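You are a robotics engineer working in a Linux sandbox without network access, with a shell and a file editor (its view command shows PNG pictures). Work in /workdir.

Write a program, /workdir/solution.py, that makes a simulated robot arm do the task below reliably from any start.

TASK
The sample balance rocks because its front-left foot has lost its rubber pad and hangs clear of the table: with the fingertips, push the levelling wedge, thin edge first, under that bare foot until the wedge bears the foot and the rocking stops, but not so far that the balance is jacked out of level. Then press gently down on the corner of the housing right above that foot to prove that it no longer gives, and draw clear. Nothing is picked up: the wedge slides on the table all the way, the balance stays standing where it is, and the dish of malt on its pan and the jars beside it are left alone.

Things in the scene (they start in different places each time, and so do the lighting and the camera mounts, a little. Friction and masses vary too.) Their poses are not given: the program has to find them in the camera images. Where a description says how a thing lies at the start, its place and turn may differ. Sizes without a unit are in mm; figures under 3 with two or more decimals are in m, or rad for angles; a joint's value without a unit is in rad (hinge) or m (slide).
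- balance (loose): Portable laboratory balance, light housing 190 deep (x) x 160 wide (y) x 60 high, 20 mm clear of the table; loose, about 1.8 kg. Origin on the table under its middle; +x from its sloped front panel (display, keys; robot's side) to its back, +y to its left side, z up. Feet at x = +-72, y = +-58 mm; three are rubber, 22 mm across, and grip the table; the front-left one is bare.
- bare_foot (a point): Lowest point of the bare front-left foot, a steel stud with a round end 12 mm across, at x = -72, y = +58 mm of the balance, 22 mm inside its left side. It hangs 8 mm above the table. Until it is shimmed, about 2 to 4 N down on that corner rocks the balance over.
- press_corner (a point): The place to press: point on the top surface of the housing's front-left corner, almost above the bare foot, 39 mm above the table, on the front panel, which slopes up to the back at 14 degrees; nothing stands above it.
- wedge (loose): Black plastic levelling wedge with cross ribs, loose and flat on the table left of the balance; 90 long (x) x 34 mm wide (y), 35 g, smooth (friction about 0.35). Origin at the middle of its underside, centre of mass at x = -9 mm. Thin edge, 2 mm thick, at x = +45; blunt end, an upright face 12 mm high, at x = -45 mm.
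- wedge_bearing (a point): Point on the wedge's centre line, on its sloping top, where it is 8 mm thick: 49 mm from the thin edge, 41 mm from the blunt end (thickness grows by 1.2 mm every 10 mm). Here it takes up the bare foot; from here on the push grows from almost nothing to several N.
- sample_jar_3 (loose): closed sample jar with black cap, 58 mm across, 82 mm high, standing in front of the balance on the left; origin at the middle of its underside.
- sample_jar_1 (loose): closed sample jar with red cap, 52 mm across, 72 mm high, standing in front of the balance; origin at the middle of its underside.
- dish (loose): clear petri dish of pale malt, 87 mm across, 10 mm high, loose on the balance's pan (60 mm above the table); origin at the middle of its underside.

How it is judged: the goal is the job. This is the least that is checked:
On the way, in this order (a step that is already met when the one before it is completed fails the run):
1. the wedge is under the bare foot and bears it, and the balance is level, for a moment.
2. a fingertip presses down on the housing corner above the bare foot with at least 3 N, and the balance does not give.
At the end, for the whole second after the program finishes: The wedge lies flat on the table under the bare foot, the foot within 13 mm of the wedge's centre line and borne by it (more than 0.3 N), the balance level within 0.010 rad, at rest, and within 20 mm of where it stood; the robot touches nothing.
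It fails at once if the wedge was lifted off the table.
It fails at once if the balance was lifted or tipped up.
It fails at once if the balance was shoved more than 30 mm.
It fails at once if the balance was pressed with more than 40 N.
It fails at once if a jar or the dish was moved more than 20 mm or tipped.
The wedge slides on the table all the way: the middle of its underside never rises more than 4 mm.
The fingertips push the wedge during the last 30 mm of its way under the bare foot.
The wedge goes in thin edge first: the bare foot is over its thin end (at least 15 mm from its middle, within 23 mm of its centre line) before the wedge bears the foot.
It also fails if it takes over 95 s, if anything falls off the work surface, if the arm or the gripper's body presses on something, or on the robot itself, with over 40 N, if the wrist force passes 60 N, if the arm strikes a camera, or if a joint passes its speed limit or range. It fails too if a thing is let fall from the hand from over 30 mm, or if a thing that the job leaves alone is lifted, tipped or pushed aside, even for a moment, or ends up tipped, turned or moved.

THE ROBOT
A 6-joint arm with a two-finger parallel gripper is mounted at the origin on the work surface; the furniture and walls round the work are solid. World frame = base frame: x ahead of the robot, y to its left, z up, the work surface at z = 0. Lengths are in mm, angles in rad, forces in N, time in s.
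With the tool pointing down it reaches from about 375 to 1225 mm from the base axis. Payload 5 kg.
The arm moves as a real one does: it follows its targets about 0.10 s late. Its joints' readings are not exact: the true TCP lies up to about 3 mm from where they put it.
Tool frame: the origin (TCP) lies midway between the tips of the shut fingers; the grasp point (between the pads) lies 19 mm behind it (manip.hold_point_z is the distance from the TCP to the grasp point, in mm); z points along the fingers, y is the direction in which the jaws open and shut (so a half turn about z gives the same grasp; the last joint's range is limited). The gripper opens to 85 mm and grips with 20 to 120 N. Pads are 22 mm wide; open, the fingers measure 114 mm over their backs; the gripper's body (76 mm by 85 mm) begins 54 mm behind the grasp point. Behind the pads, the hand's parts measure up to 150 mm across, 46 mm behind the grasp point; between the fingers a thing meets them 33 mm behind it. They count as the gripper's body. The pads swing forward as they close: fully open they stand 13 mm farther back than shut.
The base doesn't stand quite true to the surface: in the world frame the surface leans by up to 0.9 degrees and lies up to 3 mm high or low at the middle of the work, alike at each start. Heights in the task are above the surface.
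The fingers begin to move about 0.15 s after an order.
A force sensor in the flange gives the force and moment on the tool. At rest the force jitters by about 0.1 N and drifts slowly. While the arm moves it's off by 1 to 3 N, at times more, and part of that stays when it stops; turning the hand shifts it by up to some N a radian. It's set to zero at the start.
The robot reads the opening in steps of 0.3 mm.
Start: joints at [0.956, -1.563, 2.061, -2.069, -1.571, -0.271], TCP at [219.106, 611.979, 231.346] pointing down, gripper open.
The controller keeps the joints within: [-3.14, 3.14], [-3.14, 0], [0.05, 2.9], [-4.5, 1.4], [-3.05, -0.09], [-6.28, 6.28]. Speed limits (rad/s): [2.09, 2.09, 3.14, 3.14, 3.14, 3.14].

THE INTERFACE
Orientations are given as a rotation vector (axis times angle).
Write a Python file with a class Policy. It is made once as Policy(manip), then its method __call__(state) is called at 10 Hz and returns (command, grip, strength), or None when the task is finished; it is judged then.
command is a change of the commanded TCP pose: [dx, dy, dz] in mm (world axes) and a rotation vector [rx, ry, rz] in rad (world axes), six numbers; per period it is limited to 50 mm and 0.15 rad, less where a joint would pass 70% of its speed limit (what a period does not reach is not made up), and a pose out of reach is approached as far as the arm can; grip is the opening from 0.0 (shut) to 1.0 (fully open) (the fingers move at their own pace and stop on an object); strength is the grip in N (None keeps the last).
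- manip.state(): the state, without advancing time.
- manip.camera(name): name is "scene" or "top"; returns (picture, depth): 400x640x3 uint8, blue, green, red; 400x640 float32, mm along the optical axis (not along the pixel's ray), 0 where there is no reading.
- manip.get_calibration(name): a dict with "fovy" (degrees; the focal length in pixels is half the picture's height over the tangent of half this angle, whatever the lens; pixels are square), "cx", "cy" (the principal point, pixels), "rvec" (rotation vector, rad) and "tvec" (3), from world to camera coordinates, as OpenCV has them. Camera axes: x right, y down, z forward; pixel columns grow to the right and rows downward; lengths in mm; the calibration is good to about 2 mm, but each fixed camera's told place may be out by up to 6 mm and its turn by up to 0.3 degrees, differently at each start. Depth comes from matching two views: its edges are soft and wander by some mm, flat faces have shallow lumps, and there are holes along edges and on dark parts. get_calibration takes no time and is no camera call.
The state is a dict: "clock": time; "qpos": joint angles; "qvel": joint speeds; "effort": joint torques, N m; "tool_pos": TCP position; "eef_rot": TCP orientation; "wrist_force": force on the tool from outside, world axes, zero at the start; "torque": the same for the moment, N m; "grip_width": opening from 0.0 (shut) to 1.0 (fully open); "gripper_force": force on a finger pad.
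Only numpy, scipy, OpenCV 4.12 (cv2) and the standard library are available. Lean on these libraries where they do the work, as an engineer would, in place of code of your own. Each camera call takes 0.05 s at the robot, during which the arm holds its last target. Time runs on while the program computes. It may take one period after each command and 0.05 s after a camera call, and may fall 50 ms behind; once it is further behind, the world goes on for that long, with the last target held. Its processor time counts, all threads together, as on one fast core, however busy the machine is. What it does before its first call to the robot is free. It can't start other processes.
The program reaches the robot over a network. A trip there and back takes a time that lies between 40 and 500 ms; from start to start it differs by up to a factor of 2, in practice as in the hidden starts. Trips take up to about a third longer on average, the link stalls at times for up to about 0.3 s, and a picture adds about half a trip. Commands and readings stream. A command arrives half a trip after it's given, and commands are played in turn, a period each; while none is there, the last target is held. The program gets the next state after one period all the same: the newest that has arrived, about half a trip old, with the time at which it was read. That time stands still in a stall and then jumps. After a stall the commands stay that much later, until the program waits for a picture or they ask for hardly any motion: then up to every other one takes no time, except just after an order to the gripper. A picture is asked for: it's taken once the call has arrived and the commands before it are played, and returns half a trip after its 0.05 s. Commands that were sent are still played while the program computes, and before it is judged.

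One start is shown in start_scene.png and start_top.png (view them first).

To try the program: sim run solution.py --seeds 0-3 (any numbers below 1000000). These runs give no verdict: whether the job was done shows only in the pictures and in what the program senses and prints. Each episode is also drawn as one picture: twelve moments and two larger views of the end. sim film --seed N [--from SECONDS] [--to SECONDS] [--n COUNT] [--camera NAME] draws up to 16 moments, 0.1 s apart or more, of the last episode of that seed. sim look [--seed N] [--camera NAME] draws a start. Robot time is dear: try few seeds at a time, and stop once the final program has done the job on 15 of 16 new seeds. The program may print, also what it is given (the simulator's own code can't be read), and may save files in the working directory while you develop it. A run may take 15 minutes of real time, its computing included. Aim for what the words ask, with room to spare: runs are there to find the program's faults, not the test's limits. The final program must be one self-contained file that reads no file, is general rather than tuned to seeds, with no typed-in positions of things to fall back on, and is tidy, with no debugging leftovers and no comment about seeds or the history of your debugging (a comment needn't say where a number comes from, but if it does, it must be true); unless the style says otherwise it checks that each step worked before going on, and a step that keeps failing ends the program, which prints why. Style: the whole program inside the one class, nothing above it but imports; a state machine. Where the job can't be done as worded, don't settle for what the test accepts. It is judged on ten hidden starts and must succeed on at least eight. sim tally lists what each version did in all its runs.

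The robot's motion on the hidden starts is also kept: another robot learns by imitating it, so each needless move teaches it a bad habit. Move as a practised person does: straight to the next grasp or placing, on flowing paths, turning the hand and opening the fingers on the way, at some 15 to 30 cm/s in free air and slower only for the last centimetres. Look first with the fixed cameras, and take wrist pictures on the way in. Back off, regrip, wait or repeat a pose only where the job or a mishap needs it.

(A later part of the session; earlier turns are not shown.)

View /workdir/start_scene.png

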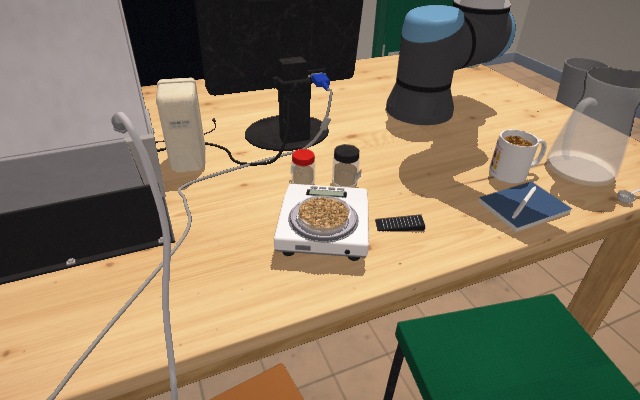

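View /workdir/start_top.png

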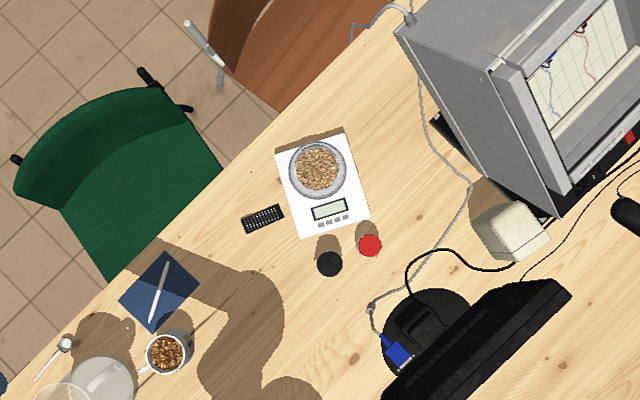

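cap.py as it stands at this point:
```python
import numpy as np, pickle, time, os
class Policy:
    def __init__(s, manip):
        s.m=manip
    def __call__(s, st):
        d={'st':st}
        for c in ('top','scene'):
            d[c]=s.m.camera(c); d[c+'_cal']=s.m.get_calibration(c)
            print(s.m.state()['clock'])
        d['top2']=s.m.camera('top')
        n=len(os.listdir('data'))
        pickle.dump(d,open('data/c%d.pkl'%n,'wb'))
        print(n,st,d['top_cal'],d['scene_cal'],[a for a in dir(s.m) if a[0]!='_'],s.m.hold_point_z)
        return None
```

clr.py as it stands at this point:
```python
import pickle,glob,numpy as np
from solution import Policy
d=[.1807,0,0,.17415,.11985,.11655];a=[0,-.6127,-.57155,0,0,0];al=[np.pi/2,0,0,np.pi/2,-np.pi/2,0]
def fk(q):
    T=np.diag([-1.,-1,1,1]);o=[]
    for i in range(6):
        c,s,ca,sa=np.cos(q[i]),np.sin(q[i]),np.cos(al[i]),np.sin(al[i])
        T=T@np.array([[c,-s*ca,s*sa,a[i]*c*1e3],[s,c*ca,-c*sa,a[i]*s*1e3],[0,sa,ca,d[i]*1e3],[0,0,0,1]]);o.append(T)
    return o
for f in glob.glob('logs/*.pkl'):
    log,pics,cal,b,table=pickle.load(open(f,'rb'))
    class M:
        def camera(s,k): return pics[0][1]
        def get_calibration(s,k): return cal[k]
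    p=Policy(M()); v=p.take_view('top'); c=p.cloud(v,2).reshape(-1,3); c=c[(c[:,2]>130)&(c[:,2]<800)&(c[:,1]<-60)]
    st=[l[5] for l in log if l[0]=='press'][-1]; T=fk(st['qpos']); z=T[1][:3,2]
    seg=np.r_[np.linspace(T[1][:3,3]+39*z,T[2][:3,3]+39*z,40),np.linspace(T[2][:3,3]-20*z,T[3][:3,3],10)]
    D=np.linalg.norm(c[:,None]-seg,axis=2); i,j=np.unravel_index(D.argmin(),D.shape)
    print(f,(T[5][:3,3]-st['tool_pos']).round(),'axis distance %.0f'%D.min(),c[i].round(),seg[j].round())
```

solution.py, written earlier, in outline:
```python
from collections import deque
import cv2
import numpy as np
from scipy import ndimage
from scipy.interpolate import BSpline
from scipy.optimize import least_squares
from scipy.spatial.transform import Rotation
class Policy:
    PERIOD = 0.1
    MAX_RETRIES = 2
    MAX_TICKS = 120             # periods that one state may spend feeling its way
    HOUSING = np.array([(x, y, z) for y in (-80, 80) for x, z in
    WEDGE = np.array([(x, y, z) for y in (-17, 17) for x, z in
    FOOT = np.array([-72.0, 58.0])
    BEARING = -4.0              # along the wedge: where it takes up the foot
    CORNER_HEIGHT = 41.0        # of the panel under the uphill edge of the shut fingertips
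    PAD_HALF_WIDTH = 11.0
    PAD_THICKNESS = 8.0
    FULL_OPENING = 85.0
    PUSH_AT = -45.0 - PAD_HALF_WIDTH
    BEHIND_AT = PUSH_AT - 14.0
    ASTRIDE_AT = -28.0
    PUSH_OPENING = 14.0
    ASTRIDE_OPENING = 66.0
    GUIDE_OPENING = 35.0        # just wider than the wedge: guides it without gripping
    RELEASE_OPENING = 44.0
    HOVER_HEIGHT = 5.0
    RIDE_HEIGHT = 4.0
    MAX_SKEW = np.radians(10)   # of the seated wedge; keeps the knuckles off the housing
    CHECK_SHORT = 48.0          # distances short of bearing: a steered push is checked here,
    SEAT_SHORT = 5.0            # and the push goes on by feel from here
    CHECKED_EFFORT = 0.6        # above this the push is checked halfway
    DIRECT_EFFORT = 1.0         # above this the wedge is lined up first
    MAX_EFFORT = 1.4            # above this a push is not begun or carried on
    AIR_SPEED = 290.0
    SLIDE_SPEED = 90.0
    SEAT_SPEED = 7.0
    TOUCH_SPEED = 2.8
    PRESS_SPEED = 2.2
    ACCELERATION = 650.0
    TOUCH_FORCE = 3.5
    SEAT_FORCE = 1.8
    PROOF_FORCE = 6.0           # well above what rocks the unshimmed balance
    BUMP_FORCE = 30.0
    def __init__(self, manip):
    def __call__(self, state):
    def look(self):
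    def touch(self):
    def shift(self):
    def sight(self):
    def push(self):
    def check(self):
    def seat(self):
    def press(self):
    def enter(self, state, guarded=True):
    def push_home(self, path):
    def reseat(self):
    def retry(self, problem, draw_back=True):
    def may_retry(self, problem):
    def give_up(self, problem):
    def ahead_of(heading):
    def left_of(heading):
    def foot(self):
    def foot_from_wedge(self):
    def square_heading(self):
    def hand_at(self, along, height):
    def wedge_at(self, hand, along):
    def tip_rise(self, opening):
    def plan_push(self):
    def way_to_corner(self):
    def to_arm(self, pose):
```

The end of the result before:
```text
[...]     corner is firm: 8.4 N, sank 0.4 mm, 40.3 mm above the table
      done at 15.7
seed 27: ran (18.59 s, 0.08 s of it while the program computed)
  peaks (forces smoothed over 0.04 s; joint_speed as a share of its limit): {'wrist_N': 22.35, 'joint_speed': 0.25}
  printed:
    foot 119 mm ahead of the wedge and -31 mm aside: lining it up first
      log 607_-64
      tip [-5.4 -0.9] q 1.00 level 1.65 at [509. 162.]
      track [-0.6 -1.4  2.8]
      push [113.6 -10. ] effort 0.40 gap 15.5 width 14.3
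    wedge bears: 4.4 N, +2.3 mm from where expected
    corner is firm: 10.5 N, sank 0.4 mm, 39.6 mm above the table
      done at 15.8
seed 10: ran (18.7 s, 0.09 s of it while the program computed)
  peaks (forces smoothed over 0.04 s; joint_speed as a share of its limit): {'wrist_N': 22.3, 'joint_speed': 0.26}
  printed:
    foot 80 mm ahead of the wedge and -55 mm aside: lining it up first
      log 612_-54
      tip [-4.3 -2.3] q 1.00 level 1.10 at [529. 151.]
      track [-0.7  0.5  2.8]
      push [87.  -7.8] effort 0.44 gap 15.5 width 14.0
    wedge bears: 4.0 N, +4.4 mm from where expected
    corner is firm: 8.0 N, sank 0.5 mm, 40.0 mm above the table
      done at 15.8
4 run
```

```bash
cd /workdir; sim run cap.py --seeds 25 >/dev/null; sim run cap.py --seeds 24 > /dev/null; cat > mon.py <<'E'
import pickle,numpy as np,cv2
from solution import Policy
np.set_printoptions(precision=2,suppress=True)
class M:
    def __init__(s,d): s.d=d
    def camera(s,n): return s.d[n]
    def get_calibration(s,n): return s.d[n+'_cal']
    def state(s): return s.d['st']
o=[]
for n in (6,7,2):
    d=pickle.load(open(f'data/c{n}.pkl','rb')); p=Policy(M(d)); p(d['st']); print(p.balance,p.foot())
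    im=np.zeros((700,700),'f4')
    for k in('top','scene'):
        v=p.take_view(k); c=p.cloud(v,1)[v['depth']>0]; c=c[np.argsort(c[:,2])]
        r=(750-c[:,0]).astype(int); q=(150-c[:,1]).astype(int); ok=(r>=0)&(r<700)&(q>=0)&(q<700)
        t=np.zeros_like(im); t[r[ok],q[ok]]=c[ok,2]; im=np.maximum(im,t)
    im=cv2.applyColorMap(np.clip(cv2.dilate(im,np.ones((3,3)))/2,0,255).astype('u1'),cv2.COLORMAP_TURBO)
    f=p.foot(); cv2.circle(im,(int(150-f[1]),int(750-f[0])),5,(255,255,255),-1); o.append(im)
cv2.imwrite('o.png',np.hstack(o))
E
python3 mon.py; for s in $(seq 30 77); do sim look --seed $s --camera top; done | tail -1
```

View /workdir/o.png

```text
foot 93 mm ahead of the wedge and -29 mm aside: lining it up first
[ 602.85 -193.14    0.13] [ 523.98 -144.89]
foot 110 mm ahead of the wedge and -7 mm aside: pushing directly
[ 671.22 -186.55    0.18] [ 590.11 -142.18]
foot 101 mm ahead of the wedge and 6 mm aside: pushing directly
[ 626.29 -177.86    0.21] [ 543.95 -135.83]
picture: /workdir/pics/look_72.png
```

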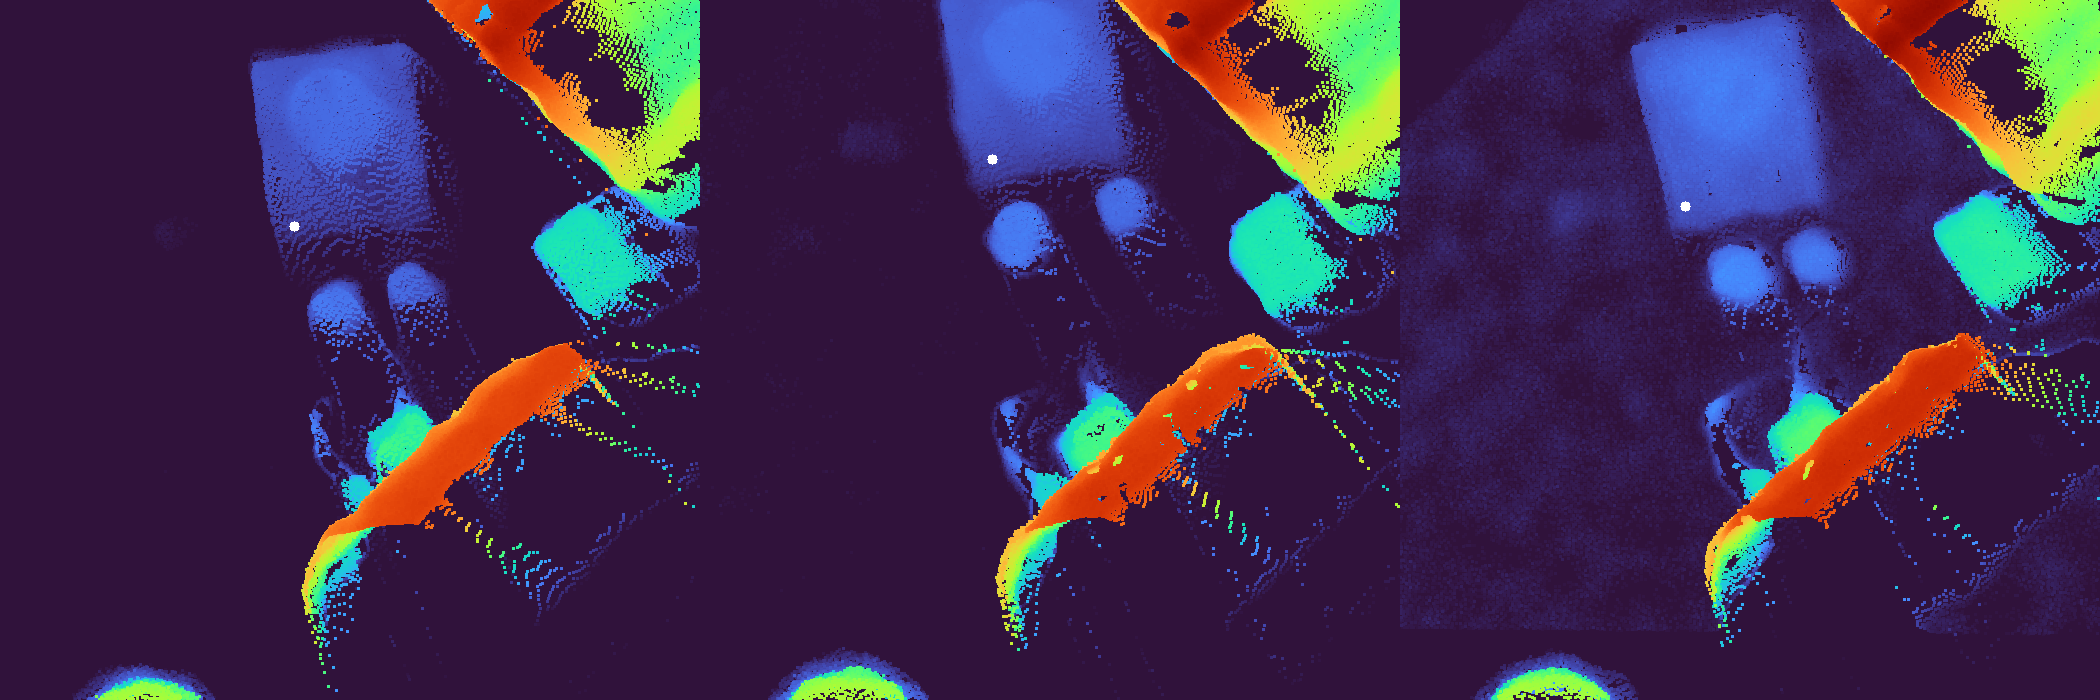

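```bash
cd /workdir; python3 -c "
import cv2,numpy as np
ims=[cv2.imread(f'pics/look_{i}.png') for i in range(25,73)]
ims=[cv2.resize(i[80:380,190:490],(240,240),interpolation=cv2.INTER_AREA) for i in ims]
cv2.imwrite('o.png',np.vstack([np.hstack(ims[i:i+8]) for i in range(0,48,8)]))"
cat > wr.py <<'E'
import pickle,numpy as np,cv2
exec(open('clr.py').read().split('for f in')[0])
sc,tp,st,cs,ct=pickle.load(open('pp5.pkl','rb'))
class M:
    def camera(s,k): return tp
    def get_calibration(s,k): return ct
p=Policy(M()); v=p.take_view('top'); T=fk(st['qpos']); z=T[1][:3,2]
im=cv2.resize(tp[0],None,fx=3,fy=3)
side=np.cross(z,[0,0,1])
for k in(-60,-40,-20,0,39,174):
  for r in(-50,0,50):
    cv2.circle(im,tuple(((p.project(v,T[2][:3,3]+k*z+r*side)+.5)*3).astype(int)),4,(0,0,255),-1)
cv2.circle(im,tuple(((p.project(v,T[4][:3,3]+[0,0,55])+.5)*3).astype(int)),4,(0,0,255),-1)
cv2.imwrite('o2.png',im[450:,500:1500])
E
python3 wr.py
```

View /workdir/o.png

View /workdir/o2.png

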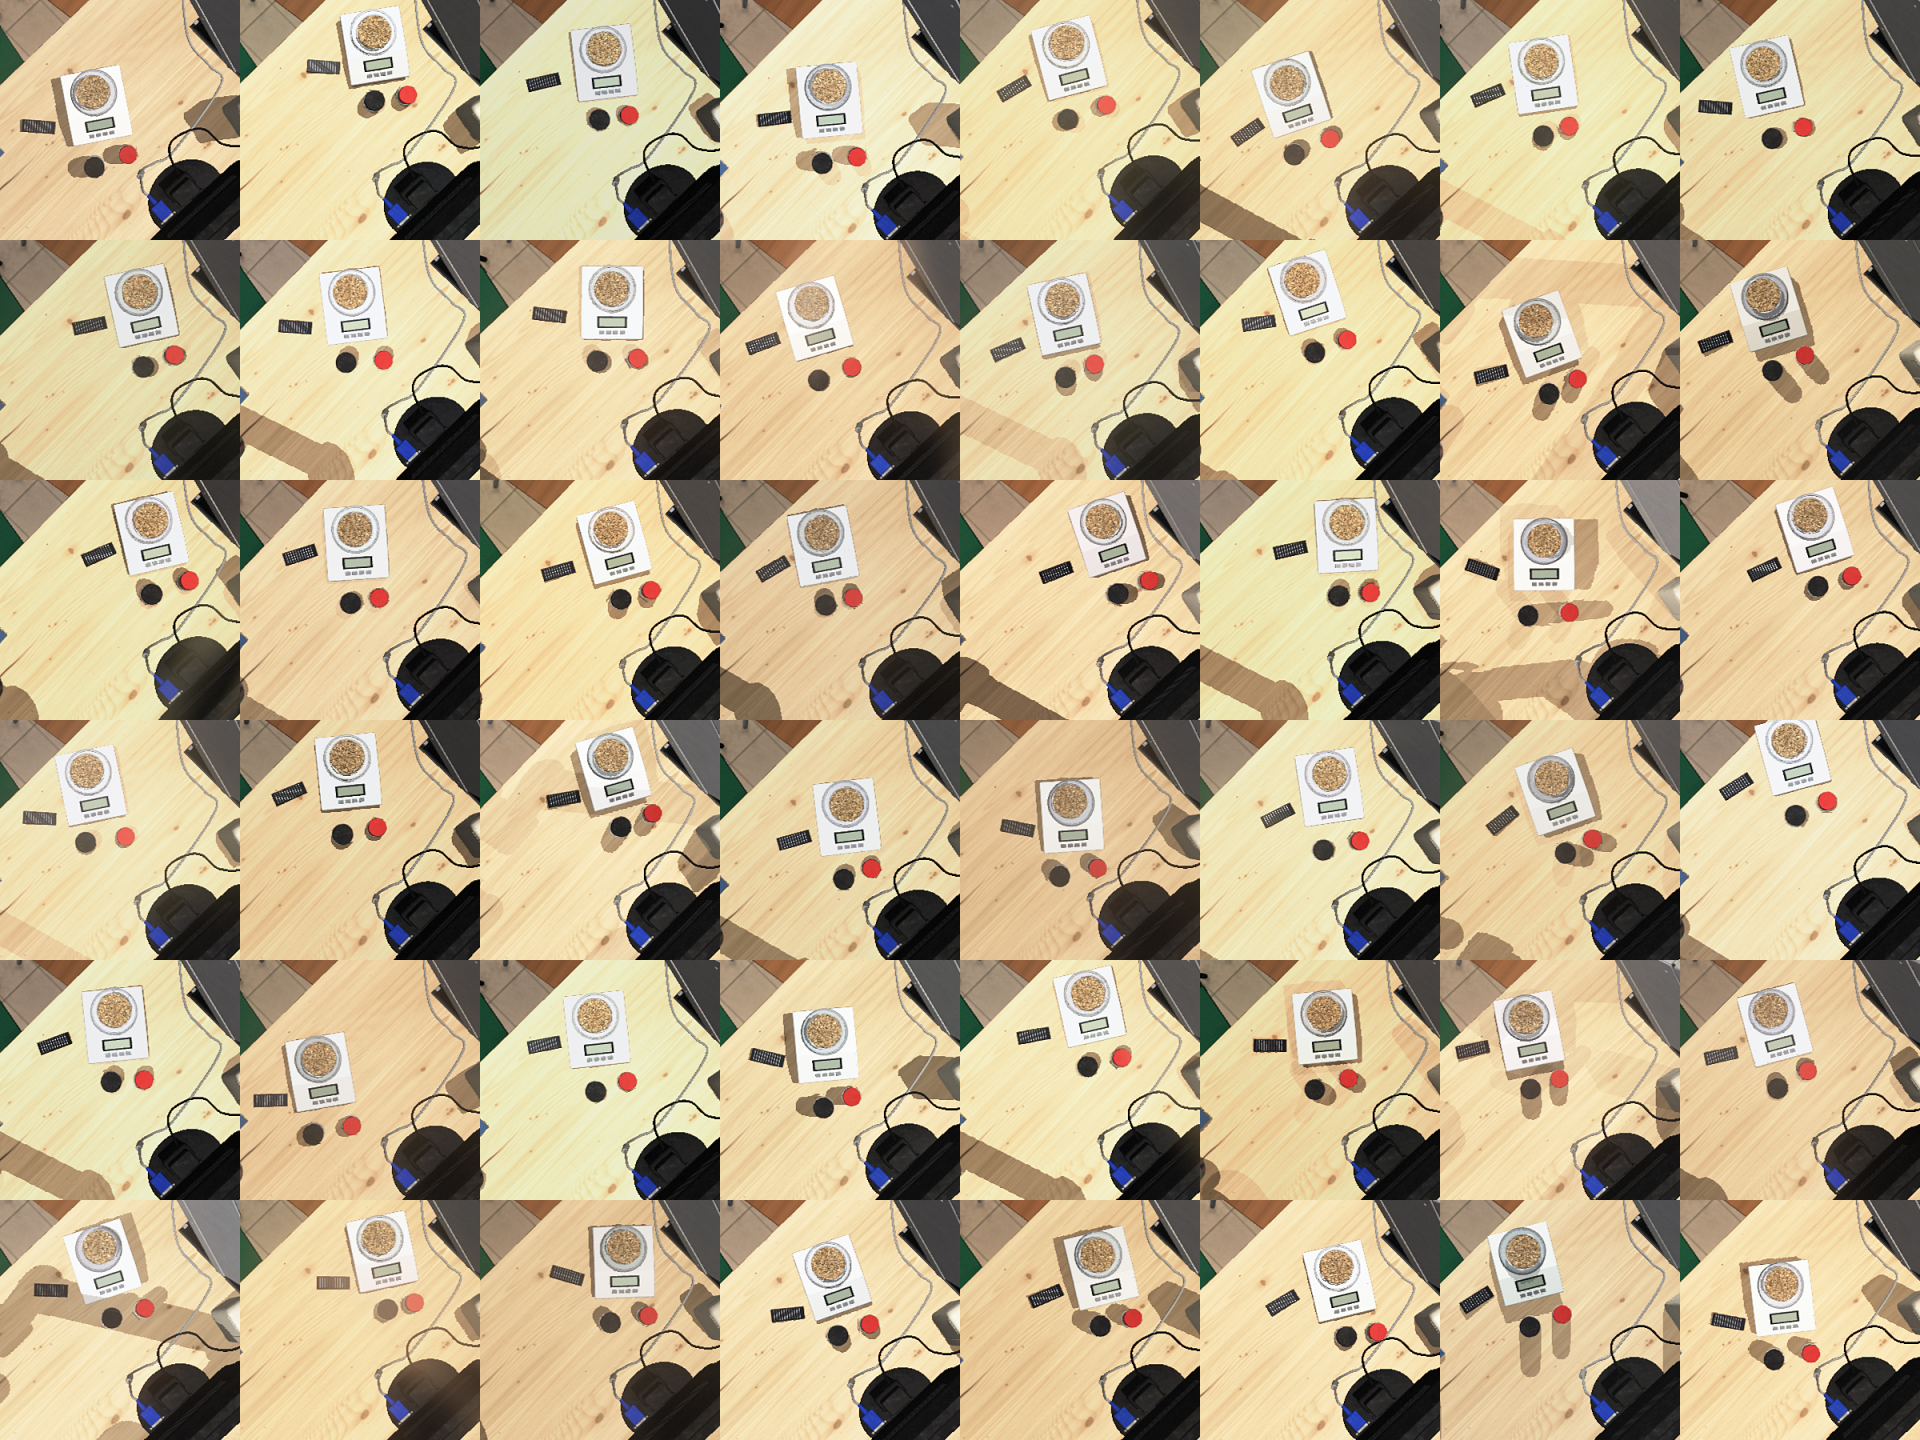

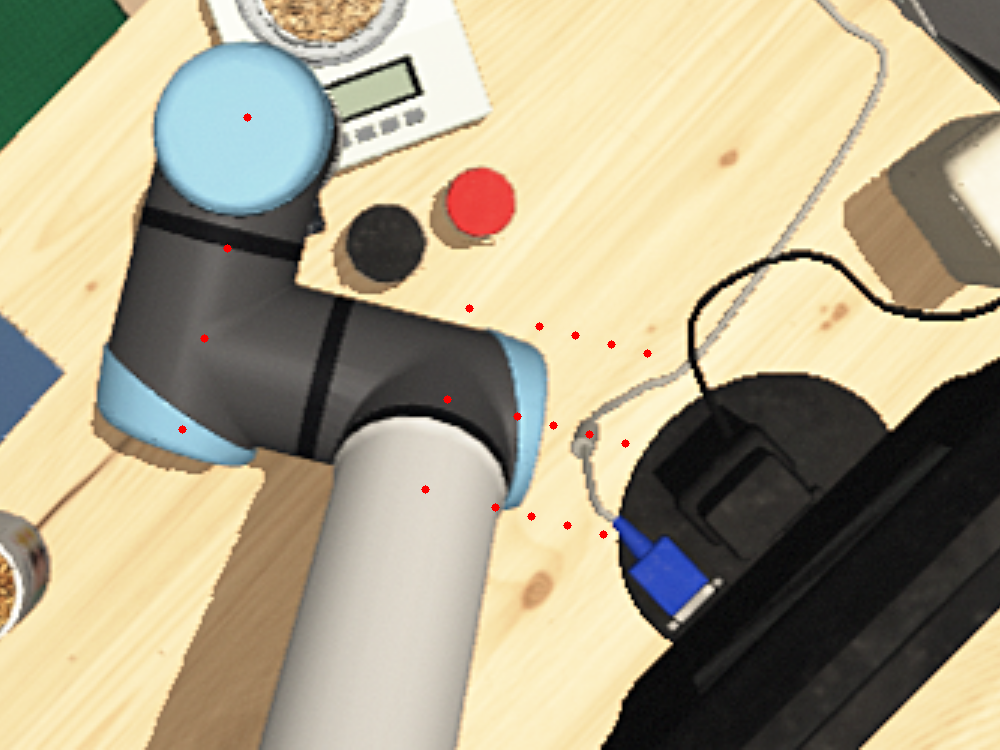

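```bash
cd /workdir; rm logs/*; sim run dev.py --seeds 25,57 | grep -v drawn; python3 clr.py; python3 - <<'E'
import pickle,glob,numpy as np
np.set_printoptions(precision=1,suppress=True)
for f in glob.glob('logs/*'):
    print(f)
    for l in [l for l in pickle.load(open(f,'rb'))[0] if l[0]=='press'][::3]: print(l[3][:3],l[5]['effort'],l[5]['wrist_force'])
E
sim film --seed 25 --from 10 --to 14.5 --n 4 --camera top
```

```text
seed 25: ran (17.59 s, 0.08 s of it while the program computed)
  peaks (forces smoothed over 0.04 s; joint_speed as a share of its limit): {'wrist_N': 16.35, 'joint_speed': 0.3}
  printed:
    foot 93 mm ahead of the wedge and -29 mm aside: lining it up first
      log 602_-193
      tip [3.5 1.6] q 1.00 level 0.31 at [505.  15.]
      track [-1.1 -1.6  3. ]
      push [94.4  0.2] effort 0.01 gap 14.1 width 14.3
    wedge bears: 4.0 N, +1.0 mm from where expected
    corner is firm: 8.7 N, sank 0.4 mm, 40.3 mm above the table
      done at 14.8
seed 57: ran (17.9 s, 0.05 s of it while the program computed)
  peaks (forces smoothed over 0.04 s; joint_speed as a share of its limit): {'wrist_N': 17.5, 'joint_speed': 0.29}
  printed:
    foot 87 mm ahead of the wedge and -44 mm aside: lining it up first
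      log 565_-113
      tip [-3.2 -0.1] q 1.00 level 0.92 at [472.  91.]
      track [-0.8  0.1  3.2]
      push [90.6 -7.2] effort 0.39 gap 13.4 width 14.3
    wedge bears: 3.8 N, +2.6 mm from where expected
    corner is firm: 9.6 N, sank 0.6 mm, 39.6 mm above the table
      done at 15.1
2 run
logs/565_-113.pkl [  0.   0. 172.] axis distance 49 [ 247. -201.  338.] [ 290. -179.  329.]
logs/602_-193.pkl [  0.   0. 172.] axis distance 41 [ 296. -269.  333.] [ 322. -239.  329.]
logs/565_-113.pkl
[480.9 -15.1   4. ] [ -1.3 -33.  -25.2  -4.4  -0.8   0.1] [0.9 2.1 1.2]
[480.5 -12.2   8.7] [  0.3 -41.6 -26.6  -3.4  -0.   -0.1] [ 2.5 -1.7 -0.8]
[480.8 -12.3  47.3] [ -3.5 -20.3 -28.5  -4.6  -0.1  -0.3] [ 0.9 -1.5 -0.4]
[484.6 -43.4  63.8] [  2.1 -21.7 -29.5  -4.6  -0.    0.3] [ 1.8 -2.7  2. ]
[486.6 -63.4  49.1] [  2.  -32.9 -29.8  -3.8  -0.    0.2] [ 1.2 -2.3  0.8]
[486.7 -64.2  43.6] [ -0.  -31.  -29.2  -4.1  -0.    0.1] [ 1.9 -2.   0.4]
[486.7 -64.2  43.1] [ -0.1 -30.1 -28.9  -4.2  -0.1   0. ] [ 1.9 -2.2  0. ]
[486.7 -64.2  42.4] [ -0.1 -30.2 -28.9  -4.1  -0.    0. ] [ 1.9 -2.5 -0.2]
[486.7 -64.2  41.7] [ -0.1 -30.3 -28.8  -4.1  -0.1  -0. ] [ 1.7 -2.7  0.6]
[486.7 -64.2  41.1] [ -0.2 -30.4 -28.7  -4.1  -0.    0. ] [ 1.5 -2.4  0.6]
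[486.7 -64.2  40.4] [ -0.1 -30.4 -28.6  -4.1   0.   -0.1] [ 1.1 -2.1  0.6]
[486.8 -64.2  39.8] [ -0.3 -29.4 -27.9  -4.   -0.1  -0. ] [ 0.5 -1.5  4. ]
[486.9 -64.3  39.6] [ -0.8 -27.6 -27.3  -4.   -0.2   0. ] [-1.2 -0.3  8.4]
logs/602_-193.pkl
[514.7 -94.7   3.9] [ -2.  -39.9 -26.3  -4.6  -0.9   0. ] [-0.9  4.4  2.8]
[514.1 -91.8   8.7] [  0.2 -48.1 -27.1  -3.5  -0.   -0. ] [-0.9  0.   0.3]
[514.5 -92.4  48.4] [ -4.1 -26.5 -29.1  -4.7  -0.   -0.1] [-0.6  0.1  0.9]
[ 520.4 -123.6   63.7] [  1.5 -32.2 -29.4  -4.5  -0.1   0.1] [-0.9  0.4  0.9]
[ 523.8 -144.1   49.2] [  1.6 -42.5 -29.9  -3.8  -0.    0.1] [0.2 0.1 0.5]
[ 523.9 -144.9   43.5] [ -0.2 -40.1 -29.4  -4.   -0.1   0. ] [-0.2  0.1  0.7]
[ 524.  -144.9   43.1] [ -0.2 -39.3 -29.2  -4.   -0.    0. ] [-0.3 -0.   0.5]
[ 524.  -144.9   42.4] [ -0.3 -39.5 -29.2  -4.1  -0.    0. ] [-0.5 -0.   0.4]
[ 524.  -144.9   41.7] [ -0.2 -39.5 -29.1  -4.1  -0.    0. ] [-0.  -0.   0.8]
[ 524.  -144.9   41.1] [ -0.3 -39.6 -29.   -4.1  -0.1   0. ] [-0.1 -0.3  0.1]
[ 524.1 -144.9   40.5] [ -0.7 -37.4 -28.1  -4.   -0.2  -0.1] [-1.4  0.8  5.2]
[ 524.2 -145.    40.3] [ -1.3 -35.3 -27.7  -4.2  -0.2   0. ] [-3.2  2.7  9.7]
picture: /workdir/pics/part_1_25.png
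```

View /workdir/pics/part_1_25.png

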